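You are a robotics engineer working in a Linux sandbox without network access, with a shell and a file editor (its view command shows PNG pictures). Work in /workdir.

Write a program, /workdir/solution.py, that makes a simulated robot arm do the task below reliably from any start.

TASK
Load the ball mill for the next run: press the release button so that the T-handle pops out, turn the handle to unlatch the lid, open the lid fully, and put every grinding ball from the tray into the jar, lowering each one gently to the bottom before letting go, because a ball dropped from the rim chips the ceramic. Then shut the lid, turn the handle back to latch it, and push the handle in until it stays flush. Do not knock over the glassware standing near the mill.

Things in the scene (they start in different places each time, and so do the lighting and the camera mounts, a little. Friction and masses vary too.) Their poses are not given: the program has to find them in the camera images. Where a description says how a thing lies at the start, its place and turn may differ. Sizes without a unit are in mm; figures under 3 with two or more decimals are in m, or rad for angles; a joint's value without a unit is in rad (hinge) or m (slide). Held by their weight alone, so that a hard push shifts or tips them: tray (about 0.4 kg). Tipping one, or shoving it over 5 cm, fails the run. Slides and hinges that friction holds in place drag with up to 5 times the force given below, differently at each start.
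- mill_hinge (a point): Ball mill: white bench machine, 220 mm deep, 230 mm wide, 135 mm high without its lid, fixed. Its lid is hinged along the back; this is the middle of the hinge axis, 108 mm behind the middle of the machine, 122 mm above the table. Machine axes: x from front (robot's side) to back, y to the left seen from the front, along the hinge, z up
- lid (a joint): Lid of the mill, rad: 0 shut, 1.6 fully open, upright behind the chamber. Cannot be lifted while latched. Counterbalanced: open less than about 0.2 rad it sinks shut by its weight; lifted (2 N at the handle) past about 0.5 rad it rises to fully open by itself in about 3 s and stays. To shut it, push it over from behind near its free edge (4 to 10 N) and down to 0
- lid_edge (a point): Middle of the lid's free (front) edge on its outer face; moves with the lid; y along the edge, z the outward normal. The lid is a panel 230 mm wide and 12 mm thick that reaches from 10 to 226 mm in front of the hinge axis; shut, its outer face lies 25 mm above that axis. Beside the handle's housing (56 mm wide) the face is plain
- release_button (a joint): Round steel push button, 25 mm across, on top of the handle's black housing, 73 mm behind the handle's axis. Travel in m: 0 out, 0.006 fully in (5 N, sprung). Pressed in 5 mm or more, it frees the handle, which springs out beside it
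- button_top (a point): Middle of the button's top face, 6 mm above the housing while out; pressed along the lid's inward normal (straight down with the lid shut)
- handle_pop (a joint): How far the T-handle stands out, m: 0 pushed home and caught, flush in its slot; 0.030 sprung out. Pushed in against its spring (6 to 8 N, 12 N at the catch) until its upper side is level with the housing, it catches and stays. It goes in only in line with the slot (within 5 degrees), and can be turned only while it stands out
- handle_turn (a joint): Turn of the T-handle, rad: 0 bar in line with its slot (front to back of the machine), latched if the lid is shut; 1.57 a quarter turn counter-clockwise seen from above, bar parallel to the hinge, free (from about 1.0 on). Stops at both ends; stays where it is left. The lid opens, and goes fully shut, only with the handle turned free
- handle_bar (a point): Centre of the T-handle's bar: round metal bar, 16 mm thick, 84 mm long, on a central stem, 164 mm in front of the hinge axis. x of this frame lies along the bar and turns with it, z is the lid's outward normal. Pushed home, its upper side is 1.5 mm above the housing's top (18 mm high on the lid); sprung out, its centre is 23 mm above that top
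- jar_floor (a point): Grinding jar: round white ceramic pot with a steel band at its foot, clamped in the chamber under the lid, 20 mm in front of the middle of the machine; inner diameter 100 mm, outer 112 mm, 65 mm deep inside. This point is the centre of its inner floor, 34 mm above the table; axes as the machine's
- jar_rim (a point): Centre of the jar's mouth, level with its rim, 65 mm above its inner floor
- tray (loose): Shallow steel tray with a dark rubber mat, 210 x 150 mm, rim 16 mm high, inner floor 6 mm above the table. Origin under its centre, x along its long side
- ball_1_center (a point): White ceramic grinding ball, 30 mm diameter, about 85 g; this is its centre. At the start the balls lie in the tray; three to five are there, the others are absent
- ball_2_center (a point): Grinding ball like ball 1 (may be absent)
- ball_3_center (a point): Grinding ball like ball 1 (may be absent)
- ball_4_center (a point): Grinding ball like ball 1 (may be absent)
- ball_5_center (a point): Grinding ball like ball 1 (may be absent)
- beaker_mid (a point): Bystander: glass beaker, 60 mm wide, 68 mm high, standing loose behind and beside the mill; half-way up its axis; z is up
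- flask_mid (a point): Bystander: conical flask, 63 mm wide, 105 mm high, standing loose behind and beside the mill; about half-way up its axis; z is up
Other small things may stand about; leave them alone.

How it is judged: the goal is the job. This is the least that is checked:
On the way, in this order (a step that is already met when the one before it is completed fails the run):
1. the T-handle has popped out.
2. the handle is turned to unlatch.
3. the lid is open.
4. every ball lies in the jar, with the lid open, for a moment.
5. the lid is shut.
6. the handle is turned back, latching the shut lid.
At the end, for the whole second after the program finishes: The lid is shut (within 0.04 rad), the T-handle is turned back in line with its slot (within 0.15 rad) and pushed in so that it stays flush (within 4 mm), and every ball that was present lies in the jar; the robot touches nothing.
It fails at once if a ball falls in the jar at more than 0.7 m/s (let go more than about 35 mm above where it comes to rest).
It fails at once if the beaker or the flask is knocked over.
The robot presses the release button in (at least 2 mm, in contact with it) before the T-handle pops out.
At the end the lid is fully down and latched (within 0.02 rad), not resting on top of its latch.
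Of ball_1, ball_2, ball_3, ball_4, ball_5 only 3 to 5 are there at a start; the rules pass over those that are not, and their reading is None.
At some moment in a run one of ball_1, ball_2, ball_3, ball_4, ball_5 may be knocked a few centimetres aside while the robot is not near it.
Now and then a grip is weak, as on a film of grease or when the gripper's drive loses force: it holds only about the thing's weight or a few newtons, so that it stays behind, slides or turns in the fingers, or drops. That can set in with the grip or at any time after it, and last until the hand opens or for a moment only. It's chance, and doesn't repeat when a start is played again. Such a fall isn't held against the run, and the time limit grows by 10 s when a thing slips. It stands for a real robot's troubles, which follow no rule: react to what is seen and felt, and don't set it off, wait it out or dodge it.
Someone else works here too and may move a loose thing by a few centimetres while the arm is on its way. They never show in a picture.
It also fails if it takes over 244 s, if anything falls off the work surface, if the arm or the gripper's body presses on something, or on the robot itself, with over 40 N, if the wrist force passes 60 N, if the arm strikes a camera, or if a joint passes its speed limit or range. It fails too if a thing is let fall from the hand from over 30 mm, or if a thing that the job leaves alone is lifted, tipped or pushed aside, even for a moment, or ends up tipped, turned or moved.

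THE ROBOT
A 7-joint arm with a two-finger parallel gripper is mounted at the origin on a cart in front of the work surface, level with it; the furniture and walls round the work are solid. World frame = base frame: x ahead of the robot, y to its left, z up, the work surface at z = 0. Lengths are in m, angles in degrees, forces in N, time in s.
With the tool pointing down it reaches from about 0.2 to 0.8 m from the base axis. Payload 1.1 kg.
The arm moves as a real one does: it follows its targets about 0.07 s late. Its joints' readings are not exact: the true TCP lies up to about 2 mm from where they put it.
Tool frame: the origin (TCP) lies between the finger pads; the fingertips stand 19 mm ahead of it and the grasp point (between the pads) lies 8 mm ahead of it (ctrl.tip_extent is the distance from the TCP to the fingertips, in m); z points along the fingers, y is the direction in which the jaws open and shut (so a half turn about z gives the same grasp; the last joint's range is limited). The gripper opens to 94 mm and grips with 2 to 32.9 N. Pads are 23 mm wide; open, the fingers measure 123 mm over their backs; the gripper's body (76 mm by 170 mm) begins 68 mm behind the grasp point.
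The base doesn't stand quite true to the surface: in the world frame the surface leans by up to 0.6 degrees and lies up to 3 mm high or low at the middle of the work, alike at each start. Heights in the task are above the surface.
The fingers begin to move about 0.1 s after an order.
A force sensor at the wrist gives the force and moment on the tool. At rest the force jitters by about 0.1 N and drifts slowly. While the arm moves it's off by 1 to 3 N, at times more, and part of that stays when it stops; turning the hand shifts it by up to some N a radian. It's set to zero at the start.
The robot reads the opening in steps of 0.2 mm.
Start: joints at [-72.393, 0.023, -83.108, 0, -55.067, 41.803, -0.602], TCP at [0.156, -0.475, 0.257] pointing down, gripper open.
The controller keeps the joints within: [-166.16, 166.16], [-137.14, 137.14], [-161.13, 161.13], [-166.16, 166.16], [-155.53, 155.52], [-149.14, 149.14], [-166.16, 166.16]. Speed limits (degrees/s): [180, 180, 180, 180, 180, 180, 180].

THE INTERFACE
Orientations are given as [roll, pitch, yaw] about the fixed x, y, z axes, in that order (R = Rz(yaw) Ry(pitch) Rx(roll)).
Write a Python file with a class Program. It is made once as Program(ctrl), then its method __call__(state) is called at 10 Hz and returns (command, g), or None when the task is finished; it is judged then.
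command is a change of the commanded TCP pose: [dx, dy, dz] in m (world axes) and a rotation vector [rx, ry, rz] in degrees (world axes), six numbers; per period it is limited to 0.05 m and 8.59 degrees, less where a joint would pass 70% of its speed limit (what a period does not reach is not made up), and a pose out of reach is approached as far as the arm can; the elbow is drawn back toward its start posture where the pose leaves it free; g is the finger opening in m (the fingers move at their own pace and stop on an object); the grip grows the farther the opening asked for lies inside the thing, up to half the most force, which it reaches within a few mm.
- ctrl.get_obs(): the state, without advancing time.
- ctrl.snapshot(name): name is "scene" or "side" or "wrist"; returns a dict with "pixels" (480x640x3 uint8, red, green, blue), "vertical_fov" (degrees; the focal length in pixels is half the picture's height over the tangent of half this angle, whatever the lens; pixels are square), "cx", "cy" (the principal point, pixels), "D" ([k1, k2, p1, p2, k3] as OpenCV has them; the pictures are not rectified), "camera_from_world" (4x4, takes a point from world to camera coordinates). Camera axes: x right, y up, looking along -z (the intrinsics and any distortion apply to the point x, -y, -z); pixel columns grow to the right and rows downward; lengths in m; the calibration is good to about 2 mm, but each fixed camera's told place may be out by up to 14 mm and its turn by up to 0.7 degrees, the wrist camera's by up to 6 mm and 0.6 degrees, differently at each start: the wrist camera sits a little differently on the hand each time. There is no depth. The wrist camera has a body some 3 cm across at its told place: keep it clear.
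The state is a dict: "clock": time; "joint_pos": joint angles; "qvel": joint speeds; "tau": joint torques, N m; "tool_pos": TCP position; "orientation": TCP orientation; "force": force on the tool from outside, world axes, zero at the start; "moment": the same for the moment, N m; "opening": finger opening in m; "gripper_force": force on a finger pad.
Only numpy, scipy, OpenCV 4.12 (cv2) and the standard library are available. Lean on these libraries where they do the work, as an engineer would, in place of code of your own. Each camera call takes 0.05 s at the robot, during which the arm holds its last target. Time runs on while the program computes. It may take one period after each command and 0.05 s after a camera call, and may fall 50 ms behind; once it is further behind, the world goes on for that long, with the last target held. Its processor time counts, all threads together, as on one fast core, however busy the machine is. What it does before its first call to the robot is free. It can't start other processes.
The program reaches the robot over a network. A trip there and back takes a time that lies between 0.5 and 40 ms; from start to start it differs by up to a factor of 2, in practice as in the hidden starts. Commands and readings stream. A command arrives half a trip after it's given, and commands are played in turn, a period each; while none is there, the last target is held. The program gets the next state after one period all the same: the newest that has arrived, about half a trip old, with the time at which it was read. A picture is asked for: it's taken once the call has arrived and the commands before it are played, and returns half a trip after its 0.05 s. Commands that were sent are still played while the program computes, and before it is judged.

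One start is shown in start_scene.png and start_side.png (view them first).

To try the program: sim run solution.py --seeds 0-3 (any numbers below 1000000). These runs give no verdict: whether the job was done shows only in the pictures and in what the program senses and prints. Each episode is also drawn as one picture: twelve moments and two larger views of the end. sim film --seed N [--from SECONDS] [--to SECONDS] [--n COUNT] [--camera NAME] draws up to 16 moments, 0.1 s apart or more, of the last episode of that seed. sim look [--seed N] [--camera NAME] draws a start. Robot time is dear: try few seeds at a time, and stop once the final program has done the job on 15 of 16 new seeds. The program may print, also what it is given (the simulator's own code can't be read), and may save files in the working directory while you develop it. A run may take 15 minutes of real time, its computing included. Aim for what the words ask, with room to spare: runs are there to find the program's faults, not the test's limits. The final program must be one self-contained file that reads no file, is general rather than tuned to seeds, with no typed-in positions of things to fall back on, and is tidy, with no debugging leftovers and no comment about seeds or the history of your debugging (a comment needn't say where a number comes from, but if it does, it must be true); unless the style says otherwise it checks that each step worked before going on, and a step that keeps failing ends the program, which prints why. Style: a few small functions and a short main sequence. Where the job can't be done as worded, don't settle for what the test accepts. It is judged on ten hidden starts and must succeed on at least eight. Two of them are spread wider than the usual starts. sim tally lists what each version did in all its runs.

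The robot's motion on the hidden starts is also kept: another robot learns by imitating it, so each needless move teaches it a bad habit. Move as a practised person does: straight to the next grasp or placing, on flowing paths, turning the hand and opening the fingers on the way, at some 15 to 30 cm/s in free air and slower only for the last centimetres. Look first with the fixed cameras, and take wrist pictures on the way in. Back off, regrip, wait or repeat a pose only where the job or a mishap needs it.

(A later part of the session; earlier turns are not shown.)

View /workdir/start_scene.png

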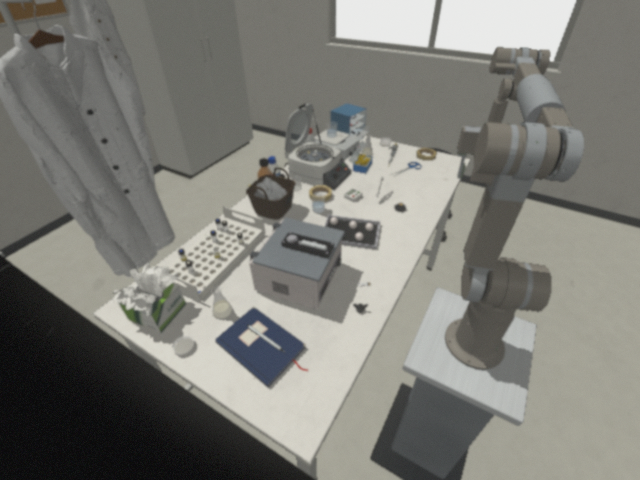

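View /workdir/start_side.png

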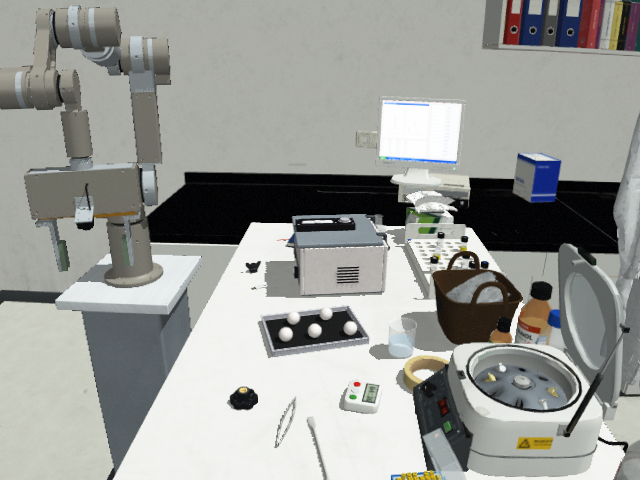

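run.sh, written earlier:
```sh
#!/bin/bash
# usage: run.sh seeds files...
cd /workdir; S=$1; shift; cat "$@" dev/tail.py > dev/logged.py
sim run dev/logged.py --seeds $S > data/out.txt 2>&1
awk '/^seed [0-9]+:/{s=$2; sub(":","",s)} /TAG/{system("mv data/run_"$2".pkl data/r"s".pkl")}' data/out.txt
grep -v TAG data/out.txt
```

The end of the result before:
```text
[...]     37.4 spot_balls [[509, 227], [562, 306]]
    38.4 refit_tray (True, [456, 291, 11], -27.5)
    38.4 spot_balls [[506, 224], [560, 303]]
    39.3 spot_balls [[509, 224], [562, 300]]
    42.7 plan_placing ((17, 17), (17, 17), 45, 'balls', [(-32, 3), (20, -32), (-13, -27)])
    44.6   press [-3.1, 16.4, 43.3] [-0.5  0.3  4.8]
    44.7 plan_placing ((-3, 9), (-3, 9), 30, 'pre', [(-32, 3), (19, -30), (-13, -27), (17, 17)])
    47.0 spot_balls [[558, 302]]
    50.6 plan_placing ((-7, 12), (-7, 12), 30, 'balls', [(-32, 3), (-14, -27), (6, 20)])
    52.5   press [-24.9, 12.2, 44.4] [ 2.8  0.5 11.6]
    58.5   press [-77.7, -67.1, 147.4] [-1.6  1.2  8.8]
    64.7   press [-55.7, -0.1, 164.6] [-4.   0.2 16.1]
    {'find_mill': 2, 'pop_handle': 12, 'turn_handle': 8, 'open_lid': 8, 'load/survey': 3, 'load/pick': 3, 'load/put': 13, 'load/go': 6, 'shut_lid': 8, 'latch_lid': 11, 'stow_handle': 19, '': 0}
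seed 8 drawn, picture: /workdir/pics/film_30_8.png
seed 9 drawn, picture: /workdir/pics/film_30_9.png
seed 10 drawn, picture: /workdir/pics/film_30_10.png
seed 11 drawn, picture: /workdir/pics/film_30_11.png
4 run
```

```bash
cd /workdir && cat -n solution.py | sed -n 1,400p
```

```bash
cd /workdir && cat -n solution.py | sed -n 400,800p; cat dev/tail.py dev/run.sh; sim tally; ls pics
```

```text
     1	"""Load the ball mill: unlatch and open its lid, put the balls in the jar, shut and latch it.
     2	
     3	The steps are generators that yield one robot command per period. Places of the hand are those
     4	of its fingertips. Lengths are in m, hand and handle angles in degrees, lid angles in rad.
     5	"""
     6	from collections import deque
     7	from itertools import chain
     8	
     9	import cv2
    10	import numpy as np
    11	from scipy.optimize import least_squares
    12	from scipy.spatial.transform import Rotation
    13	
    14	cv2.setNumThreads(1)
    15	
    16	PERIOD = 0.1
    17	FAST, BRISK, SLOW, CAREFUL = 0.26, 0.15, 0.06, 0.035    # m/s
    18	TURN_RATE = 70                                          # degrees/s
    19	TRIES = 4
    20	UP = np.array([0.0, 0.0, 1.0])
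    21	
    22	# The hand, in the tool frame.
    23	TIP = 0.019
    24	FINGER, PAD = 0.0145, 0.0115                            # a finger's thickness and half width
    25	BRACKET_HOLES = np.array([[-49.04, 7.56, -83.04], [-49.11, -8.31, -83.03],
    26	                          [-34.57, 7.52, -89.50], [-34.67, -8.39, -89.53]]) / 1000
    27	BODY_OUTLINE = np.array([[x, y] for x in (-0.027, 0.027) for y in np.linspace(-0.086, 0.086, 5)]
    28	                        + [[-0.07, -0.016], [-0.07, 0.016]])
    29	HAND_ROW = 255                                          # the hand fills the wrist picture below it
    30	
    31	# The mill, in its own frame (origin on the table under its middle), with the lid shut.
    32	HINGE = np.array([0.108, 0.0, 0.122])
    33	LID_TOP, HOUSING_TOP = 0.147, 0.165
    34	MILL_HALF = np.array([0.13, 0.115])                     # with its knob and hinge
    35	BUTTON = np.array([0.017, 0.0, 0.171])
    36	BAR = np.array([-0.056, 0.0, 0.188])                    # sprung out
    37	SCREWS = np.array([[x, y, HOUSING_TOP] for x in (-0.1068, 0.0348) for y in (-0.022, 0.022)])
    38	JAR, JAR_RADIUS, JAR_RIM = np.array([-0.020, 0.0, 0.034]), 0.05, 0.099
    39	LID_LET_GO, LID_OPEN = 0.64, 1.6
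    40	
    41	BALL = 0.015
    42	TRAY_HALF, TRAY_FLOOR = np.array([0.102, 0.072]), 0.006  # inside the rim
    43	BAR_DEPTH, BALL_DEPTH = 0.009, 0.008                    # fingertips below the centre of what they grip
    44	CARRY_HEIGHT, SURVEY_HEIGHT = 0.168, 0.28
    45	
    46	# Where to look for a stray ball, in the mill's frame, with y toward the tray's side.
    47	STRAY_LOOKS = [(-0.02, 0.22), (-0.2, 0.22), (-0.2, 0.5), (0, 0.5), (0.18, 0.36), (-0.21, 0), (-0.2, -0.26), (0, -0.26)]
    48	
    49	
    50	class Failure(Exception):
    51	    """A step cannot be completed."""
    52	
    53	
    54	# ---------------------------------------------------------------- geometry
    55	
    56	def rigid(rotation, shift):
    57	    matrix = np.eye(4)
    58	    matrix[:3, :3], matrix[:3, 3] = rotation.as_matrix(), shift
    59	    return matrix
    60	
    61	
    62	def tool_matrix(state):
    63	    return rigid(Rotation.from_euler("xyz", state["orientation"], degrees=True), state["tool_pos"])
    64	
    65	
    66	def turned(points, degrees):
    67	    """Points in the plane, turned about the origin."""
    68	    cos, sin = np.cos(np.radians(degrees)), np.sin(np.radians(degrees))
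    69	    return np.asarray(points) @ np.array([[cos, sin], [-sin, cos]])
    70	
    71	
    72	def at_height(point, height):
    73	    return np.r_[point[:2], height]
    74	
    75	
    76	def swung(points, angle):
    77	    """Where points of the lid are, in the mill's frame, when it is open by this angle."""
    78	    return HINGE + Rotation.from_rotvec([0, angle, 0]).apply(points - HINGE)
    79	
    80	
    81	def rectangle(front, back, half_width, height):
    82	    corners = [[front, -half_width, height], [back, -half_width, height],
    83	               [back, half_width, height], [front, half_width, height]]
    84	    return np.concatenate([np.linspace(corners[i - 1], corners[i], 20, endpoint=False) for i in range(4)])
    85	
    86	
    87	def finger_outline(opening):
    88	    """Points round the two fingertips, in the tool's x-y plane."""
    89	    return np.array([[x, side * (opening / 2 + y)] for side in (-1, 1)
    90	                     for x in np.linspace(-PAD, PAD, 5) for y in np.linspace(0, FINGER, 4)])
    91	
    92	
    93	class Frame:
    94	    """Pose of a thing that stands on the table."""
    95	
    96	    def __init__(self, origin, yaw):
    97	        self.origin, self.yaw = np.array(origin, float), yaw
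    98	        self.turn = Rotation.from_euler("z", yaw, degrees=True)
    99	
   100	    def world(self, points):
   101	        return self.origin + self.turn.apply(points)
   102	
   103	    def local(self, points):
   104	        return self.turn.inv().apply(points - self.origin)
   105	
   106	    def outside(self, xy, half):
   107	        """How far points of the table lie outside a rectangle round the origin (inside: negative)."""
   108	        return (abs(turned(xy - self.origin[:2], -self.yaw)) - half).max(-1)
   109	
   110	
   111	# ---------------------------------------------------------------- vision
   112	
   113	class View:
   114	    """A picture with its camera model."""
   115	
   116	    def __init__(self, shot, correction=np.eye(4)):
   117	        self.rgb = shot["pixels"]
   118	        self.gray = cv2.cvtColor(self.rgb, cv2.COLOR_RGB2GRAY).astype(np.float32)
   119	        self.log = np.log(self.gray + 20)
   120	        self.focal = len(self.rgb) / 2 / np.tan(np.radians(shot["vertical_fov"]) / 2)
   121	        self.middle, self.k1 = np.array([shot["cx"], shot["cy"]]), shot["D"][0]
   122	        self.from_world = correction @ np.diag([1, -1, -1, 1]) @ shot["camera_from_world"]
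   123	        self.eye = np.linalg.inv(self.from_world)[:3, 3]
   124	
   125	    def project(self, points):
   126	        local = points @ self.from_world[:3, :3].T + self.from_world[:3, 3]
   127	        xy = local[..., :2] / local[..., 2:]
   128	        radius2 = np.minimum((xy ** 2).sum(-1, keepdims=True), 2)
   129	        return xy * (1 + self.k1 * radius2) * self.focal + self.middle
   130	
   131	    def plan(self, image, centre, half, step):
   132	        """The image as seen from straight above on a level square; columns are x, rows y."""
   133	        offsets = np.arange(-round(half / step), round(half / step) + 1) * step
   134	        x, y = np.meshgrid(offsets, offsets)
   135	        pixels = self.project(centre + np.dstack([x, y, 0 * x])).astype(np.float32)
   136	        return cv2.remap(image, pixels, None, cv2.INTER_LINEAR, borderValue=float(image.mean()))
   137	
   138	    def clear_of_hand(self, points):
   139	        pixels = self.project(points)
   140	        return ((pixels > 0) & (pixels < [self.rgb.shape[1], HAND_ROW])).all(-1)
   141	
   142	
   143	def calibrate_wrist(view, state):
   144	    """Correction to the wrist camera's told pose, from the four holes in the hand's bracket."""
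   145	    gray = cv2.GaussianBlur(view.gray, (0, 0), 1)
   146	    plate = cv2.morphologyEx(gray, cv2.MORPH_CLOSE, cv2.getStructuringElement(cv2.MORPH_ELLIPSE, (23, 23)))
   147	    _, _, stats, spots = cv2.connectedComponentsWithStats((gray < 0.8 * plate).astype(np.uint8))
   148	    spots = spots[(stats[:, 4] > 150) & (stats[:, 4] < 330) & (stats[:, 2:4].max(1) <= 21)]
   149	    tool, told = tool_matrix(state), view.from_world
   150	    holes = BRACKET_HOLES @ tool[:3, :3].T + tool[:3, 3]
   151	    expected = view.project(holes)
   152	
   153	    def correction(x):
   154	        return rigid(Rotation.from_rotvec(x[3:] * 0.004), x[:3] * 0.003)
   155	
   156	    def misfit(x, pairs):
   157	        view.from_world = correction(x) @ told
   158	        return np.r_[(view.project(holes[pairs[:, 0]]) - spots[pairs[:, 1]]).ravel() / 0.3, x]
   159	
   160	    fits = []
   161	    for shift in (spots[:, None] - expected[:2]).reshape(-1, 2):
   162	        gaps = np.linalg.norm((expected + shift)[:, None] - spots, axis=2)
   163	        pairs = np.c_[range(4), gaps.argmin(1)][gaps.min(1) < 20]
   164	        if np.linalg.norm(shift) < 70 and len(pairs) >= 3:
   165	            fit = least_squares(misfit, np.zeros(6), args=(pairs,))
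   166	            fits.append((fit.cost - 10 * len(pairs), fit.x))
   167	    if not fits:
   168	        raise Failure("the wrist camera cannot be calibrated: the bracket's holes are not seen")
   169	    return correction(min(fits, key=lambda fit: fit[0])[1])
   170	
   171	
   172	def match_pattern(plan, pattern, centre, step, yaws):
   173	    """Best pose of a pattern in a plan view round a centre: (score, Frame at the pattern's middle)."""
   174	    middle = (len(plan) - 1) / 2
   175	    found = []
   176	    for yaw in yaws:
   177	        warp = cv2.getRotationMatrix2D((middle, middle), float(yaw), 1)
   178	        upright = cv2.warpAffine(plan, warp, plan.shape, borderValue=float(plan.mean()))
   179	        _, score, _, corner = cv2.minMaxLoc(cv2.matchTemplate(upright, pattern, cv2.TM_CCOEFF_NORMED))
   180	        offset = corner + (np.array(pattern.shape[::-1]) - 1) / 2 - middle
   181	        found.append((score, Frame(centre + np.r_[turned(offset * step, yaw), 0], yaw)))
   182	    return max(found, key=lambda match: match[0])
   183	
   184	
   185	def match_mill(view, near, half, step, yaws):
   186	    """Rough pose of the mill, from the black housing with its bright bar and button."""
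   187	    x, y = np.meshgrid(np.arange(-0.118, 0.081, step), np.arange(-0.06, 0.061, step))
   188	    pattern = np.full(x.shape, 0.6, np.float32)
   189	    pattern[(x > -0.112) & (x < 0.04) & (abs(y) < 0.03)] = 0
   190	    pattern[(abs(x - BAR[0]) < 0.042) & (abs(y) < 0.009)] = 0.9
   191	    pattern[np.hypot(x - BUTTON[0], y) < 0.016] = 0.8
   192	    centre = at_height(near, HOUSING_TOP)
   193	    plan = view.plan(cv2.blur(view.log, (3, 3)), centre, half, step)
   194	    score, found = match_pattern(plan, cv2.GaussianBlur(pattern, (0, 0), 1), centre, step, yaws)
   195	    return score, Frame(found.world([-x.mean(), -y.mean(), -HOUSING_TOP]), found.yaw)
   196	
   197	
   198	def measure_mill(view, rough):
   199	    """Exact pose of the mill, from the housing's screws in a wrist picture; None if they do not fit."""
   200	    step = 0.0004
   201	    dot = cv2.GaussianBlur(cv2.circle(np.zeros((25, 25), np.float32), (12, 12), 7, 1, -1), (0, 0), 1.5)
   202	    screws, pixels = [], []
   203	    for screw in SCREWS:
   204	        near = rough.world(screw)
   205	        score, found = match_pattern(view.plan(view.log, near, 0.012, step), dot, near, step, [0])
   206	        if score > 0.6:
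   207	            screws.append(screw)
   208	            pixels.append(view.project(found.origin))
   209	    if len(screws) < 3:
   210	        return None
   211	
   212	    def misfit(pose):
   213	        return np.r_[(view.project(Frame(pose[:3], pose[3]).world(screws)) - pixels).ravel(), pose[2] / 0.005]
   214	
   215	    fit = least_squares(misfit, np.r_[rough.origin, rough.yaw], x_scale=[0.001, 0.001, 0.001, 0.5])
   216	    return Frame(fit.x[:3], fit.x[3]) if abs(fit.fun).max() < 2 else None
   217	
   218	
   219	def match_tray(view, near, half, step, yaws):
   220	    """Pose of the tray, from its dark, colourless mat: (score, Frame)."""
   221	    x, y = (np.arange(-n, n + 1) * step for n in np.round((TRAY_HALF + 0.02) / step))
   222	    pattern = ((abs(x) > TRAY_HALF[0] - 0.002) | (abs(y)[:, None] > TRAY_HALF[1] - 0.002)).astype(np.float32)
   223	    red, green, blue = cv2.split(cv2.blur(view.rgb, (3, 3)).astype(np.float32))
   224	    centre = at_height(near, 0.011)
   225	    plan = view.plan(np.log(green + 4 * np.maximum(blue - red - 8, 0) + 20), centre, half, step)
   226	    ball, tray = (np.ones((2 * round(size / step) + 1,) * 2) for size in (0.02, 0.1))
   227	    plan = cv2.morphologyEx(plan, cv2.MORPH_OPEN, ball)
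   228	    darkness = cv2.morphologyEx(plan, cv2.MORPH_BLACKHAT, tray)
   229	    return match_pattern(-darkness, pattern, centre, step, yaws)
   230	
   231	
   232	def edge_field(image):
   233	    """Direction of the edge at each pixel, as a doubled angle; short where the edge is faint."""
   234	    image = cv2.GaussianBlur(image, (0, 0), 1.2)
   235	    dx, dy = cv2.Sobel(image, cv2.CV_32F, 1, 0), cv2.Sobel(image, cv2.CV_32F, 0, 1)
   236	    return np.dstack([dx * dx - dy * dy, 2 * dx * dy]) / (dx * dx + dy * dy + 0.015)[..., None]
   237	
   238	
   239	def outline_score(field, loops):
   240	    """How well each closed loop of pixels follows the picture's edges, from -1 to 1."""
   241	    along = (np.roll(loops, 1, 1) - np.roll(loops, -1, 1)) @ [1, 1j]
   242	    edges = cv2.remap(field, loops.astype(np.float32), None, cv2.INTER_LINEAR) @ [1, 1j]
   243	    return -(edges * np.exp(-2j * np.angle(along))).real.mean(1)
   244	
   245	
   246	def ball_outlines(view, centres):
   247	    sight = centres - view.eye
   248	    sight /= np.linalg.norm(sight, axis=1, keepdims=True)
   249	    across = np.cross(sight, [1, 0, 0])
   250	    across /= np.linalg.norm(across, axis=1, keepdims=True)
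   251	    angles = np.linspace(0, 2 * np.pi, 40, endpoint=False)[:, None]
   252	    rim = np.cos(angles) * across[:, None] + np.sin(angles) * np.cross(sight, across)[:, None]
   253	    return view.project(centres[:, None] + BALL * rim)
   254	
   255	
   256	def find_balls(view, centre, half, least=0.6):
   257	    """Centres of the balls that lie level with a point and within a square round it."""
   258	    step = 0.001
   259	    edges = edge_field(view.plan(view.log, centre, half + BALL, step))
   260	    ring = np.add.outer(1j * np.arange(-20, 21), np.arange(-20, 21))
   261	    ring = np.exp(2j * np.angle(ring) - ((abs(ring) - 16) / 2) ** 2)
   262	    ring /= abs(ring).sum()
   263	    votes = cv2.filter2D(edges[..., 0], -1, ring.real) + cv2.filter2D(edges[..., 1], -1, ring.imag)
   264	    rows, columns = np.nonzero((votes == cv2.dilate(votes, np.ones((11, 11)))) & (votes > 0.25))
   265	    field = edge_field(view.log)
   266	    nudges = np.mgrid[-4:5, -4:5, 0:1].reshape(3, -1).T * 0.0006
   267	    found = []
   268	    for i in np.argsort(-votes[rows, columns])[:12]:
   269	        trials = centre + np.r_[np.array([columns[i], rows[i]]) - len(votes) // 2, 0] * step + nudges
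   270	        scores = outline_score(field, ball_outlines(view, trials))
   271	        if scores.max() > least:
   272	            found.append((scores.max(), np.average(trials, 0, np.maximum(scores - 0.85 * scores.max(), 0))))
   273	    balls = []
   274	    for _, ball in sorted(found, key=lambda item: -item[0]):
   275	        if is_white(view, ball) and all(np.linalg.norm(ball - other) > 1.6 * BALL for other in balls):
   276	            balls.append(ball)
   277	    return balls
   278	
   279	
   280	def is_white(view, point):
   281	    colour = cv2.getRectSubPix(view.rgb, (9, 9), tuple(view.project(point))).mean((0, 1))
   282	    return colour.min() > max(0.7 * colour.max(), 0.25 * np.percentile(view.gray[::8, ::8], 90))
   283	
   284	
   285	def balls_in_jar(view, mill, least=0.5):
   286	    """Places of the balls in the jar, as complex numbers from its centre; the plainest first."""
   287	    balls = find_balls(view, mill.world(JAR + BALL * UP), JAR_RADIUS - 0.01, least)
   288	    places = np.array([(mill.local(ball) - JAR) @ [1, 1j, 0] for ball in balls], complex)
   289	    return places[abs(places) < JAR_RADIUS - BALL + 0.004]
   290	
   291	
   292	class LidGauge:
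   293	    """Reads the lid's angle in the fixed cameras, each lined up on its picture of the shut mill."""
   294	
   295	    PANEL = rectangle(-0.118, 0.098, 0.115, LID_TOP)
   296	    PANEL_UNDERSIDE = PANEL - 0.012 * UP
   297	    HOUSING = rectangle(-0.112, 0.04, 0.028, HOUSING_TOP)
   298	    FOOT = rectangle(-0.11, 0.11, 0.115, 0.003)
   299	
   300	    def __init__(self, views, mill):
   301	        self.mill, self.shifts = mill, {}
   302	        shifts = np.mgrid[-14:15, -14:15].reshape(2, -1).T
   303	        for name, view in views.items():
   304	            field = edge_field(view.log)
   305	            scores = sum(outline_score(field, view.project(mill.world(loop)) + shifts[:, None])
   306	                         for loop in (self.PANEL, self.PANEL_UNDERSIDE, self.HOUSING, self.FOOT))
   307	            self.shifts[name] = shifts[scores.argmax()]
   308	
   309	    def read(self, arm):
   310	        angles = np.arange(0, LID_OPEN + 0.01, 0.02)
   311	        scores = 0
   312	        for name, shift in self.shifts.items():
   313	            view = arm.look(name)
   314	            field = edge_field(view.log)
   315	            for loop in (self.PANEL, self.PANEL_UNDERSIDE, self.HOUSING):
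   316	                poses = np.array([self.mill.world(swung(loop, angle)) for angle in angles])
   317	                scores += outline_score(field, view.project(poses) + shift)
   318	        return angles[scores.argmax()]
   319	
   320	
   321	# ---------------------------------------------------------------- motion
   322	
   323	class Arm:
   324	    """Moves a goal (fingertip x, y, z, yaw, tilt) along straight lines. The hand follows a running
   325	    average of it, which rounds the corners and eases every start and stop."""
   326	
   327	    SMOOTHING = np.array([1, 2, 3, 3, 2, 1]) / 12
   328	
   329	    def __init__(self, ctrl):
   330	        self.ctrl, self.state = ctrl, ctrl.get_obs()
   331	        self.goal = np.r_[self.tip, self.state["orientation"][2] % 360, 0]
   332	        self.recent = deque([self.goal] * len(self.SMOOTHING), len(self.SMOOTHING))
   333	        self.sent = self.state["tool_pos"], Rotation.from_matrix(tool_matrix(self.state)[:3, :3])
   334	        self.opening = self.state["opening"]
   335	        self.give = np.zeros(3)
   336	        self.tilt_axis = np.array([0.0, 1.0, 0.0])
   337	        self.correction = calibrate_wrist(View(ctrl.snapshot("wrist")), self.state)
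   338	
   339	    @property
   340	    def tip(self):
   341	        return (tool_matrix(self.state) @ [0, 0, TIP, 1])[:3]
   342	
   343	    @property
   344	    def force(self):
   345	        return self.state["force"]
   346	
   347	    @property
   348	    def gap(self):
   349	        return self.state["opening"]
   350	
   351	    def look(self, camera="wrist"):
   352	        return View(self.ctrl.snapshot(camera), self.correction if camera == "wrist" else np.eye(4))
   353	
   354	    def step(self):
   355	        if np.linalg.norm(self.force) > 45:
   356	            raise Failure("the hand has run into something")
   357	        self.recent.append(self.goal)
   358	        *tip, yaw, tilt = self.SMOOTHING @ self.recent
   359	        turn = (Rotation.from_rotvec(self.tilt_axis * tilt, degrees=True)
   360	                * Rotation.from_euler("xyz", [180, 0, yaw], degrees=True))
   361	        place = tip + self.give - turn.apply([0, 0, TIP])
   362	        change = np.r_[place - self.sent[0], (turn * self.sent[1].inv()).as_rotvec(degrees=True)]
   363	        self.sent = place, turn
   364	        return change, self.opening
   365	
   366	    def wait(self, seconds):
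   367	        for _ in range(round(seconds / PERIOD)):
   368	            yield self.step()
   369	
   370	    def go(self, *places, speed=FAST, yaw=None, tilt=0):
   371	        """Lead the goal through places, turning the hand evenly on the way."""
   372	        start = self.goal
   373	        corners = np.array([start[:3], *places])
   374	        way = np.r_[0, np.cumsum(np.linalg.norm(np.diff(corners, axis=0), axis=1) + 1e-9)]
   375	        turn = np.array([start[3] if yaw is None else yaw, tilt]) - start[3:]
   376	        steps = max(1, round(max(way[-1] / speed, np.linalg.norm(turn) / TURN_RATE) / PERIOD))
   377	        for share in np.arange(1, steps + 1) / steps:
   378	            place = [np.interp(share * way[-1], way, axis) for axis in corners.T]
   379	            self.goal = np.r_[place, start[3:] + share * turn]
   380	            yield self.step()
   381	
   382	    def shift(self, offset):
   383	        """Move the hand at once, past the smoothing."""
   384	        offset = np.r_[offset, 0, 0]
   385	        self.goal = self.goal + offset
   386	        self.recent.extend([pose + offset for pose in self.recent])
   387	
   388	    def until(self, trouble, *moves):
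   389	        """Make the moves, but stop where the hand is if trouble() arises; returns whether it did."""
   390	        for command in chain(*moves):
   391	            yield command
   392	            if trouble():
   393	                self.goal = np.r_[self.tip, (self.SMOOTHING @ self.recent)[3:]]
   394	                self.recent.extend([self.goal] * len(self.SMOOTHING))
   395	                self.give = np.zeros(3)
   396	                return True
   397	        return False
   398	
   399	    def yielding(self, *moves):
   400	        """Make the moves while giving way to the forces of what the hand holds."""
```

```text
   400	        """Make the moves while giving way to the forces of what the hand holds."""
   401	        for command in chain(*moves):
   402	            yield command
   403	            excess = self.force - np.clip(self.force, -2.5, 2.5)
   404	            self.give = np.clip(self.give + 0.00012 * excess, -0.008, 0.008)
   405	
   406	    def stiffen(self):
   407	        """Stop giving way, and stay where that has led."""
   408	        self.shift(self.give)
   409	        self.give = np.zeros(3)
   410	
   411	    def press(self, force, depth, below=np.inf):
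   412	        """Push down, at most by this depth, until the force is felt with the fingertips below a
   413	        height. Higher up, only a much greater force ends the push."""
   414	        end = self.goal[2] - depth
   415	        while self.goal[2] > end:
   416	            spare = force + 12 * (self.tip[2] > below) - self.force[2]
   417	            if spare < 0:
   418	                return
   419	            self.shift(-UP * min(0.002, 0.00015 * (spare + 5)))
   420	            yield self.step()
   421	
   422	
   423	# ---------------------------------------------------------------- the handle and the lid
   424	
   425	def facing(mill, turn=0):
   426	    """The hand's yaw with its jaws across the mill and its camera toward the back, plus a turn."""
   427	    return 180 + mill.yaw + turn
   428	
   429	
   430	def find_mill(arm, scene):
   431	    """Fly to the mill as the scene camera shows it, and measure it with the wrist camera."""
   432	    score, rough = match_mill(scene, [0.5, 0], 0.42, 0.004, np.arange(-60, 61, 3))
   433	    if score < 0.45:
   434	        raise Failure("the mill is not seen")
   435	    arm.opening = 0
   436	    for side in (-0.04, 0.0, 0.04):
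   437	        yield from arm.go(rough.world([-0.068, side, 0.32]), yaw=facing(rough))
   438	        yield from arm.wait(0.2)
   439	        view = arm.look()
   440	        _, rough = match_mill(view, rough.origin, 0.17, 0.002, rough.yaw + np.arange(-7.5, 8, 1.5))
   441	        mill = measure_mill(view, rough)
   442	        if mill:
   443	            arm.tilt_axis = mill.turn.apply([0, 1, 0])
   444	            return mill
   445	    raise Failure("the handle's housing is not seen from above")
   446	
   447	
   448	def grip_bar(arm, mill, lid_angle=0.0, yaw=None):
   449	    """Close in on the handle's bar with the fingers astride it; returns whether they hold it."""
   450	    place = mill.world(swung(BAR, lid_angle)) - BAR_DEPTH * UP
   451	    yield from arm.go(place, speed=0.1, yaw=yaw, tilt=lid_tilt(lid_angle))
   452	    yield from arm.wait(0.4)
   453	    arm.opening = 0.008
   454	    yield from arm.wait(0.4)
   455	    return 0.013 < arm.gap < 0.028
   456	
   457	
   458	def lid_tilt(lid_angle):
   459	    """The hand leans part of the way with the lid, which keeps its fingers off the housing."""
   460	    return 0.5 * np.degrees(lid_angle)
   461	
   462	
   463	def pop_handle(arm, mill):
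   464	    """Press the release button, and take hold of the handle that springs out."""
   465	    for _ in range(TRIES):
   466	        arm.opening = 0
   467	        yield from arm.go(mill.world(BUTTON + 0.03 * UP), yaw=facing(mill))
   468	        yield from arm.go(mill.world(BUTTON + 0.002 * UP), speed=SLOW)
   469	        yield from arm.wait(0.4)
   470	        yield from arm.press(arm.force[2] + 10, 0.016, below=mill.world(BUTTON)[2] - 0.004)
   471	        arm.shift(0.003 * UP)
   472	        yield from arm.go(mill.world(BUTTON + 0.014 * UP), speed=0.08)
   473	        yield from arm.wait(0.1)
   474	        arm.opening = 0.04
   475	        if (yield from grip_bar(arm, mill)):
   476	            return
   477	        yield from arm.go(mill.world(BAR + 0.03 * UP), speed=BRISK)
   478	    raise Failure("the handle does not pop out")
   479	
   480	
   481	def turn_handle(arm, mill, angle):
   482	    """Turn the gripped handle. A bar that lags behind pries the jaws apart: then grip it afresh."""
   483	    sense = np.sign(facing(mill, angle) - arm.goal[3])
   484	    for _ in range(TRIES):
   485	        turning = arm.yielding(arm.go(arm.goal[:3], yaw=facing(mill, angle)), arm.wait(0.5))
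   486	        yield from arm.until(lambda: arm.gap > 0.024, turning)
   487	        if 0.013 < arm.gap < 0.0175 and abs(arm.goal[3] - facing(mill, angle)) < 1:
   488	            return
   489	        lag = np.degrees(np.arctan(max(arm.gap - 0.016, 0) / (2 * PAD)))
   490	        arm.stiffen()
   491	        arm.opening = 0.04
   492	        yield from arm.wait(0.2)
   493	        if not (yield from grip_bar(arm, mill, yaw=arm.goal[3] - sense * lag)):
   494	            raise Failure("the handle is lost")
   495	    raise Failure("the handle does not turn")
   496	
   497	
   498	def open_lid(arm, mill, gauge):
   499	    """Lift the lid by the gripped handle until it rises by itself, and get out of its way."""
   500	    angle = 0.0
   501	    for _ in range(TRIES):
   502	        arc = [mill.world(swung(BAR, a)) - BAR_DEPTH * UP for a in np.linspace(angle, LID_LET_GO, 12)]
   503	        lifting = arm.yielding(arm.go(*arc, speed=0.09, tilt=lid_tilt(LID_LET_GO)), arm.wait(0.3))
   504	        lost = yield from arm.until(lambda: arm.gap < 0.012 or np.linalg.norm(arm.force) > 25, lifting)
   505	        arm.opening = 0.044
   506	        arm.stiffen()
   507	        # The bar goes on up and back: follow it until the fingers are off it, or the rear one wedges.
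   508	        yield from arm.go(*(arm.goal[:3] + mill.turn.apply([[0.012, 0, 0.045], [-0.015, 0, 0.095]])), tilt=arm.goal[4] / 2)
   509	        if not lost:
   510	            return
   511	        yield from arm.wait(1.0)
   512	        angle = gauge.read(arm)
   513	        if angle > LID_LET_GO:
   514	            return
   515	        yield from arm.go(mill.world(swung(BAR, angle)) + 0.025 * UP, speed=BRISK, tilt=lid_tilt(angle))
   516	        yield from grip_bar(arm, mill, angle)
   517	    raise Failure("the lid does not come up")
   518	
   519	
   520	def check_lid_open(arm, gauge):
   521	    for _ in range(12):
   522	        if gauge.read(arm) > LID_OPEN - 0.11:
   523	            return
   524	        yield from arm.wait(0.4)
   525	    raise Failure("the lid has not risen to fully open")
   526	
   527	
   528	def shut_lid(arm, mill):
   529	    """Reach over the lid and push it down with the fingertips, beside the housing near its edge."""
   530	    spot, lean = np.array([-0.092, -0.066, LID_TOP]), -28
   531	
   532	    def behind(angle):
   533	        return mill.world(swung(spot + 0.002 * UP, angle) + [FINGER, 0, 0])
   534	
   535	    yield from arm.go(at_height(arm.goal, CARRY_HEIGHT))
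   536	    arm.opening = 0
   537	    yield from arm.go(mill.world([-0.01, -0.03, 0.28]), mill.world([0.085, spot[1], 0.382]),
   538	                      yaw=facing(mill, 90), tilt=lean)
   539	    yield from arm.go(mill.world([0.168, spot[1], 0.378]), behind(LID_OPEN + 0.16), speed=0.2, tilt=lean)
   540	    yield from arm.until(
   541	        lambda: np.linalg.norm(arm.force) > 25,
   542	        arm.go(behind(LID_OPEN - 0.05), speed=0.1, tilt=lean),
   543	        arm.go(*map(behind, np.linspace(LID_OPEN - 0.05, 0.1, 20)), speed=BRISK),
   544	        arm.go(behind(0), speed=SLOW), arm.wait(0.4))
   545	    yield from arm.press(arm.force[2] + 5, 0.012)
   546	    if mill.local(arm.tip)[2] > LID_TOP + 0.003:
   547	        raise Failure("the lid does not go fully down")
   548	
   549	
   550	def latch_lid(arm, mill):
   551	    """Take the handle of the shut lid and turn it back."""
   552	    yield from arm.go(at_height(arm.goal, mill.world(BAR)[2] - BAR_DEPTH), speed=BRISK)
   553	    arm.opening = 0.044
   554	    yield from arm.go(mill.world(BAR + [0, -0.062, -BAR_DEPTH + 0.004]), speed=0.1)
   555	    yield from arm.wait(0.1)
   556	    if not (yield from grip_bar(arm, mill)):
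   557	        raise Failure("the handle is not where it was left")
   558	    yield from turn_handle(arm, mill, -1.5)
   559	
   560	
   561	def stow_handle(arm, mill):
   562	    """Push the handle home and lift the hand away. A handle that has not caught follows it up."""
   563	    def height():
   564	        return mill.local(arm.tip)[2] - HOUSING_TOP
   565	
   566	    home = mill.world(at_height(BAR, HOUSING_TOP))
   567	    arm.opening = 0.026
   568	    yield from arm.wait(0.1)
   569	    arm.stiffen()
   570	    yield from arm.go(mill.world(BAR + 0.02 * UP), speed=0.1, yaw=facing(mill))
   571	    yield from arm.wait(0.3)
   572	    arm.opening = 0
   573	    for attempt in range(TRIES):
   574	        yield from arm.wait(0.1)
   575	        rest = arm.force[2]
   576	        yield from arm.until(lambda: arm.force[2] - rest > 20, arm.go(home + 0.003 * UP, speed=0.045), arm.wait(0.3))
   577	        yield from arm.press(rest + 14 + 3 * attempt, 0.014, below=home[2] + 0.002)
   578	        pushed_home, felt = height() < 0.004, []
   579	        for command in chain(arm.go(home + 0.02 * UP, speed=0.05), arm.go(home + 0.07 * UP, speed=BRISK), arm.wait(0.6)):
   580	            yield command
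   581	            if 0.004 < height() < 0.024:
   582	                felt.append(arm.force[2] - rest)
   583	        if pushed_home and max(felt[:2]) < 3:
   584	            return
   585	    raise Failure("the handle does not stay in")
   586	
   587	
   588	# ---------------------------------------------------------------- room in the jar
   589	# The fingers do not fit between four or five balls, so a ball may have to go down where there is room
   590	# and slide on a little, nudging the others. Places are complex numbers, from the jar's centre; a
   591	# heading is the hand's turn as a complex number of length 1.
   592	
   593	def jar_spots(step):
   594	    """Places, along the hand's own axes, where the fingers round a ball stay clear of the jar's wall."""
   595	    radius, span = JAR_RADIUS - 0.0028, BALL + FINGER + 0.002
   596	    reach = np.sqrt(radius ** 2 - span ** 2) - PAD
   597	    rows = np.linspace(-reach, reach, 2 * round(reach / step) + 1)
   598	    widths = abs(np.sqrt(radius ** 2 - (abs(rows) + PAD) ** 2) - span)
   599	    return np.concatenate([x + 1j * np.linspace(-y, y, round(2 * y / step) + 1) for x, y in zip(rows, widths)])
   600	
   601	
   602	def offsets(balls, places, headings):
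   603	    """Where the balls lie from the nearer finger and from the held ball, along the hand's axes."""
   604	    held = (balls - places[..., None]) / headings[..., None]
   605	    finger = np.clip(held.real, -PAD, PAD) + 1j * np.sign(held.imag) * np.clip(abs(held.imag), BALL, BALL + FINGER)
   606	    return held - finger, held
   607	
   608	
   609	def crowding(balls, places, headings):
   610	    """Cost of going down at each place. The held ball wedges others aside more readily than a finger."""
   611	    finger, held = offsets(balls, places, headings)
   612	    near_lid = places.real > 0.02
   613	    return (np.exp((BALL - abs(finger)) / 0.003) + 0.7 * np.exp((2 * BALL - abs(held)) / 0.009)).sum(-1) + 99 * near_lid
   614	
   615	
   616	def nudged(balls, starts, ends, headings):
   617	    """The balls after each slide of the hand, and by how much they then still jam it."""
   618	    def push(offset, least):
   619	        return offset * np.maximum(least / (abs(offset) + 1e-9) - 1, 0)
   620	
   621	    balls = np.tile(balls, (len(starts), 1))
   622	    for share in np.repeat(np.linspace(0, 1, 9), 3):
   623	        finger, held = offsets(balls, starts + share * (ends - starts), headings)
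   624	        balls = balls + headings[:, None] * (push(finger, BALL) + push(held, 2 * BALL))
   625	        balls += push(balls[..., None] - balls[:, None], 2 * BALL).sum(-1) / 2
   626	        balls *= np.minimum(1, (JAR_RADIUS - BALL) / (abs(balls) + 1e-9))
   627	    finger, held = offsets(balls, ends, headings)
   628	    return balls, np.maximum(BALL - abs(finger), 2 * BALL - abs(held)).max(1, initial=0)
   629	
   630	
   631	def plan_placing(balls, to_come, turn=0, blocked=()):
   632	    """Where to take the held ball down and where to leave it, so that the next one finds room too:
   633	    (way in, end place, hand's turn, all balls afterwards)."""
   634	    turns = np.arange(-45, 46, 15)
   635	    headings = np.exp(1j * np.radians(turns))[:, None]
   636	    fine, coarse = headings * jar_spots(0.002), headings * jar_spots(0.006)
   637	
   638	    def entry_cost(places):
   639	        tried = sum(abs(places - place) < 0.005 for place in blocked)
   640	        return crowding(balls, places, headings) + 5 * tried + 0.01 * abs(turns - turn)[:, None]
   641	
   642	    roomiest = np.take_along_axis(fine, entry_cost(fine).argmin(1)[:, None], 1)
   643	    starts = ends = roomiest
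   644	    if to_come:
   645	        starts, ends = np.c_[roomiest, coarse, roomiest + 0 * coarse], np.c_[roomiest, coarse, coarse]
   646	    cost = (entry_cost(starts) + 10 * abs(ends - starts) + (ends != starts)).ravel()
   647	    rows = np.repeat(range(len(turns)), starts.shape[1])
   648	    starts, ends = starts.ravel(), ends.ravel()
   649	    after, jam = nudged(balls, starts, ends, headings[rows, 0])
   650	    after = np.c_[after, ends]
   651	    if to_come:
   652	        following = crowding(after[:, None, None], coarse, headings).min((1, 2))
   653	        cost += to_come ** 2 * following + 4000 * jam + 99 * (ends.real > 0.02) - 10 * ends.real
   654	    best = cost.argmin()
   655	    return starts[best], ends[best], turns[rows[best]], after[best]
   656	
   657	
   658	# ---------------------------------------------------------------- the balls
   659	
   660	def grasp_yaw(ball, others, tray, mill, liked):
   661	    """The yaw nearest to the liked one that keeps the fingers off the rim and the other balls, and
   662	    the hand's body off the mill and, behind the tray, off the glassware."""
   663	    def cost(yaw):
   664	        fingers = ball[:2] + turned(finger_outline(0.042), yaw)
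   665	        body = ball[:2] + turned(BODY_OUTLINE, yaw)
   666	        rooms = [np.linalg.norm(fingers - other[:2], axis=1).min() - BALL for other in others]
   667	        rooms.append(abs(tray.outside(fingers, TRAY_HALF + 0.002)).min()
   668	                     if tray.outside(ball[:2], TRAY_HALF) > 0 else -tray.outside(fingers, TRAY_HALF).max())
   669	        mill_room = mill.outside(body, MILL_HALF).min()
   670	        rear = body[turned(body - mill.origin[:2], -mill.yaw)[:, 0] > 0]
   671	        overhang = tray.outside(rear, TRAY_HALF).max(initial=0)
   672	        return (max(0.005 - min(rooms), 0) + 2 * max(0.012 - mill_room, 0)
   673	                + 0.1 * max(overhang - 0.035, 0) + 1e-5 * abs(yaw - liked))
   674	    bearing = np.degrees(np.arctan2(ball[1], ball[0]))
   675	    return min((yaw for yaw in range(80, 281, 5) if abs(180 + bearing - yaw) < 145), key=cost)
   676	
   677	
   678	def gate(mill, ball):
   679	    """The point, clear of the walls and the open lid, through which the hand passes between a ball and the jar."""
   680	    x, y, _ = mill.local(ball)
   681	    side = 0.165 + np.clip(x + 0.02, 0, 0.06)
   682	    return mill.world([np.clip(x, -0.16, -0.04), np.clip(y, -side, side), CARRY_HEIGHT])
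   683	
   684	
   685	class Loader:
   686	    """Moves the balls to the jar and keeps count of them."""
   687	
   688	    def __init__(self, arm, mill, tray):
   689	        self.arm, self.mill, self.tray = arm, mill, tray
   690	        self.waiting, self.total, self.loaded = [], 0, 0
   691	        self.layout, self.turn = np.zeros(0, complex), 0     # the balls in the jar; the hand's next turn there
   692	
   693	    def level(self, ball):
   694	        """Height of the centre of a ball at this place."""
   695	        in_tray = self.tray.outside(ball[:2], TRAY_HALF) < 0
   696	        return self.mill.origin[2] + BALL + TRAY_FLOOR * in_tray
   697	
   698	    def spot_balls(self, view, centre, half):
   699	        balls = find_balls(view, at_height(centre, self.level(centre)), half)
   700	        return [at_height(ball, self.level(ball)) for ball in balls
   701	                if self.mill.outside(ball[:2], MILL_HALF) > 0]
   702	
   703	    def refit_tray(self, view):
   704	        score, tray = match_tray(view, self.tray.origin, 0.19, 0.0025, self.tray.yaw + np.arange(-20, 21, 2.5))
   705	        if score > 0.5:
   706	            self.tray = tray
   707	        return score > 0.5
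   708	
   709	    def leave_mill(self, toward):
   710	        """The waypoints, if the hand is over the mill, that take it out past the walls and the lid."""
   711	        if self.mill.outside(self.arm.goal[:2], MILL_HALF) > 0 or self.mill.outside(toward[:2], MILL_HALF) < 0:
   712	            return []
   713	        return [at_height(gate(self.mill, toward), max(self.arm.goal[2] - 0.01, CARRY_HEIGHT))]
   714	
   715	    def look_down_on(self, place, yaw):
   716	        post = at_height(place[:2] + turned([0.066, 0], yaw), SURVEY_HEIGHT)
   717	        yield from self.arm.go(*self.leave_mill(post), post, yaw=yaw)
   718	        yield from self.arm.wait(0.2)
   719	        return self.arm.look()
   720	
   721	    def survey(self):
   722	        """Count the balls in one picture of the whole tray. Later on, take in strays beside it too."""
   723	        for _ in range(TRIES):
   724	            view = yield from self.look_down_on(self.tray.origin, 180 + np.clip(self.tray.yaw, -45, 45))
   725	            corners = [[*(TRAY_HALF - BALL) * (x, y), 0.01] for x in (-1, 1) for y in (-1, 1)]
   726	            if self.refit_tray(view) and view.clear_of_hand(self.tray.world(corners)).all():
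   727	                balls = self.spot_balls(view, self.tray.origin, 0.2 if self.total else 0.12)
   728	                in_tray = [ball for ball in balls if self.tray.outside(ball[:2], TRAY_HALF) < 0]
   729	                self.total = max(self.total, self.loaded + len(in_tray))
   730	                self.waiting = in_tray if self.loaded + len(in_tray) == self.total else balls
   731	                return
   732	        raise Failure("the tray is not seen")
   733	
   734	    def search(self):
   735	        """Look for a ball that has gone astray: in the jar, then on the table round the mill."""
   736	        arm, mill = self.arm, self.mill
   737	        view = yield from self.look_down_on(mill.world(JAR), facing(mill))
   738	        self.loaded = max(self.loaded, len(balls_in_jar(view, mill)))
   739	        side = np.sign(mill.local(self.tray.origin)[1])
   740	        for x, y in STRAY_LOOKS:
   741	            if self.waiting or self.loaded >= self.total:
   742	                return
   743	            place = mill.world([x, y * side, 0])
   744	            view = yield from self.look_down_on(place, facing(mill))
   745	            self.waiting = self.spot_balls(view, place, 0.18)
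   746	        if not self.waiting:
   747	            raise Failure("a ball is lost, or lies where it cannot be gripped")
   748	
   749	    def pick(self):
   750	        """Grip the foremost waiting ball, with a fresh picture on the way in; returns whether it is held."""
   751	        arm, mill = self.arm, self.mill
   752	        ball, *others = sorted(self.waiting, key=lambda ball: ball[0])
   753	        yaw = grasp_yaw(ball, others, self.tray, mill, facing(mill, self.turn))
   754	        above = at_height(ball[:2] + turned([0.02, 0], yaw), CARRY_HEIGHT)
   755	        arm.opening = 0.042
   756	        yield from arm.go(*self.leave_mill(ball), above, above - 0.05 * UP, yaw=yaw)
   757	        view = arm.look()
   758	        seen = sorted(self.spot_balls(view, ball, 0.13), key=lambda other: np.linalg.norm(other - ball))
   759	        if not seen or np.linalg.norm(seen[0] - ball) > 0.06:
   760	            self.waiting = []
   761	            return False
   762	        if np.linalg.norm(seen[0] - ball) > 0.008:
   763	            self.refit_tray(view)
   764	        unseen = [other for other in others if all(np.linalg.norm(other - new) > BALL for new in seen)]
   765	        ball, *others = seen + unseen[:max(self.total - self.loaded - len(seen), 0)]
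   766	        self.waiting = others
   767	        yaw = grasp_yaw(ball, others, self.tray, mill, yaw)
   768	        yield from arm.go(ball + 0.035 * UP, yaw=yaw)
   769	        rest = arm.force[2]
   770	        yield from arm.until(lambda: arm.force[2] - rest > 6,
   771	                             arm.go(ball - BALL_DEPTH * UP, speed=0.08), arm.wait(0.4))
   772	        if arm.tip[2] < ball[2] + 0.001:
   773	            arm.opening = 0.016
   774	            yield from arm.wait(0.3)
   775	            if 0.027 < arm.gap < 0.033:
   776	                return True
   777	        self.waiting.append(ball)
   778	        arm.opening = 0.042
   779	        yield from arm.go(ball + 0.1 * UP)
   780	        return False
   781	
   782	    def empty(self):
   783	        return self.arm.gap < 0.018
   784	
   785	    def in_jar(self, place, height):
   786	        """Where the fingertips are when the held ball is this high above a place on the jar's floor."""
   787	        return self.mill.world(JAR + [place.real, place.imag, BALL - BALL_DEPTH + height])
   788	
   789	    def put(self):
   790	        """Carry the held ball to the jar and set it on the floor; returns False if it drops on the way."""
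   791	        arm, mill = self.arm, self.mill
   792	        to_come, blocked = self.total - self.loaded - 1, []
   793	        way = [at_height(arm.goal, 0.07), gate(mill, arm.goal[:3])]
   794	        for _ in range(TRIES):
   795	            over_jar = mill.world(at_height(JAR[:2] - turned([0.035, 0], self.turn), CARRY_HEIGHT))
   796	            if (yield from arm.until(self.empty, arm.go(*way, over_jar, yaw=facing(mill, self.turn)), arm.wait(0.2))):
   797	                return False
   798	            balls = balls_in_jar(arm.look(), mill, 0.38)[:self.loaded]
   799	            entry, end, self.turn, self.layout = plan_placing(balls, to_come, self.turn, blocked)
   800	            through_mouth = chain(arm.go(self.in_jar(0.5 * entry, 0.08), speed=BRISK, yaw=facing(mill, self.turn)),

import pickle as _pk
class _Spy:
    def __init__(s,c): s.c=c; s.pics=[]; s.tip_extent=c.tip_extent
    def get_obs(s): return s.c.get_obs()
    def snapshot(s,n):
        d=s.c.snapshot(n); s.pics.append(dict(d,cam=n,st=s.c.get_obs())); return d
_P=Program; _S={}
def _t(): return round(_S['p'].arm.state['clock'],1)
def _mm(a): return (np.array(a)*1000).round().astype(int).tolist()
def _wrap(name,fmt,cls=None):
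    f=getattr(cls,name) if cls else globals()[name]
    def g(*a,**k):
        r=f(*a,**k); print(_t(),name,fmt(r,*a)); return r
    if cls: setattr(cls,name,g)
    else: globals()[name]=g
def _m(r,*a):
    if r: _S['m']=r; return _mm(r.origin),round(r.yaw,1)
_wrap('measure_mill',_m)
_c=lambda z:(round(z.real*1e3),round(z.imag*1e3))
_wrap('plan_placing',lambda r,b,*a:(_c(r[0]),_c(r[1]),int(r[2]),'balls' if len(a)>1 else 'pre',[_c(z) for z in b]))
_wrap('read',lambda r,*a:round(r,2),LidGauge)
_wrap('spot_balls',lambda r,*a:[_mm(b[:2]) for b in r],Loader)
_wrap('refit_tray',lambda r,s,v:(r,_mm(s.tray.origin),float(s.tray.yaw)),Loader)
_pr=Arm.press
def _press(s,*a,**k):
    r=yield from _pr(s,*a,**k); print(_t(),'  press',(_S['m'].local(s.tip)*1000).round(1).tolist(),s.force.round(1)); return r
Arm.press=_press
class Program(_P):
    def __init__(s,c):
        s.spy=_Spy(c); s.log=[]; _S['p']=s; super().__init__(s.spy)
    def __call__(s,st):
        try: r=super().__call__(st)
        except Exception:
            import traceback; print(traceback.format_exc()); r=None
        names=[];g=s.steps
        while g is not None and hasattr(g,'gi_code'): names.append(g.gi_code.co_name); g=g.gi_yieldfrom
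        s.log.append(dict(st,cmd=s.arm.sent[0].copy(),g=s.arm.opening,tip=s.arm.tip,where='/'.join(names[1:]),give=s.arm.give.copy()))
        if r is None:
            tag="%.5f"%abs([p for p in s.spy.pics if p['cam']=='scene'][0]['camera_from_world'][0][3]); m=_S.get('m')
            _pk.dump((s.log,s.spy.pics,s.arm.correction,(m.origin,m.yaw) if m else None),open(f'/workdir/data/run_{tag}.pkl','wb')); print('TAG',tag)
            pk={}
            for l in s.log:
                k='/'.join(l['where'].split('/')[:2 if l['where'].startswith('load') else 1]); pk[k]=max(pk.get(k,0),round(float(np.linalg.norm(l['force']))))
            print(pk)
        return r
#!/bin/bash
# usage: run.sh seeds files...
cd /workdir; S=$1; shift; cat "$@" dev/tail.py > dev/logged.py
sim run dev/logged.py --seeds $S > data/out.txt 2>&1
awk '/^seed [0-9]+:/{s=$2; sub(":","",s)} /TAG/{system("mv data/run_"$2".pkl data/r"s".pkl")}' data/out.txt
grep -v TAG data/out.txt
version 1, dev/snap.py: 16 runs, on seeds 0-15; peak wrist force 0 N, highest fall 0 mm, largest shift of a thing to be left alone 0 mm
version 2, dev/ex1.py: 1 runs, on seeds 3; peak wrist force 1 N, highest fall 0 mm, largest shift of a thing to be left alone 0 mm
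version 3, dev/logged.py: 1 runs, on seeds 3; peak wrist force 23 N, highest fall 0 mm, largest shift of a thing to be left alone 0 mm
version 4, dev/logged.py: 1 runs, on seeds 3; peak wrist force 16 N, highest fall 4 mm, largest shift of a thing to be left alone 0 mm
version 5, dev/logged.py: 1 runs, on seeds 3; peak wrist force 18 N, highest fall 4 mm, largest shift of a thing to be left alone 0 mm
version 6, dev/logged.py: 2 runs, on seeds 2-3; peak wrist force 22 N, highest fall 71 mm, largest shift of a thing to be left alone 0 mm
version 7, dev/logged.py: 4 runs, on seeds 5-8; peak wrist force 45 N, highest fall 195 mm, largest shift of a thing to be left alone 0 mm
version 8, dev/logged.py: 4 runs, on seeds 8-11; peak wrist force 20 N, highest fall 8 mm, largest shift of a thing to be left alone 3 mm
The program as it stands hasn't run.
film_17_3.png
film_18_3.png
film_19_3.png
film_20_3.png
film_22_2.png
film_22_3.png
film_26_5.png
film_26_6.png
film_26_7.png
film_26_8.png
film_30_10.png
film_30_11.png
film_30_8.png
film_30_9.png
g.png
m_scene.png
m_side.png
m_w.png
o.png
w.png
```

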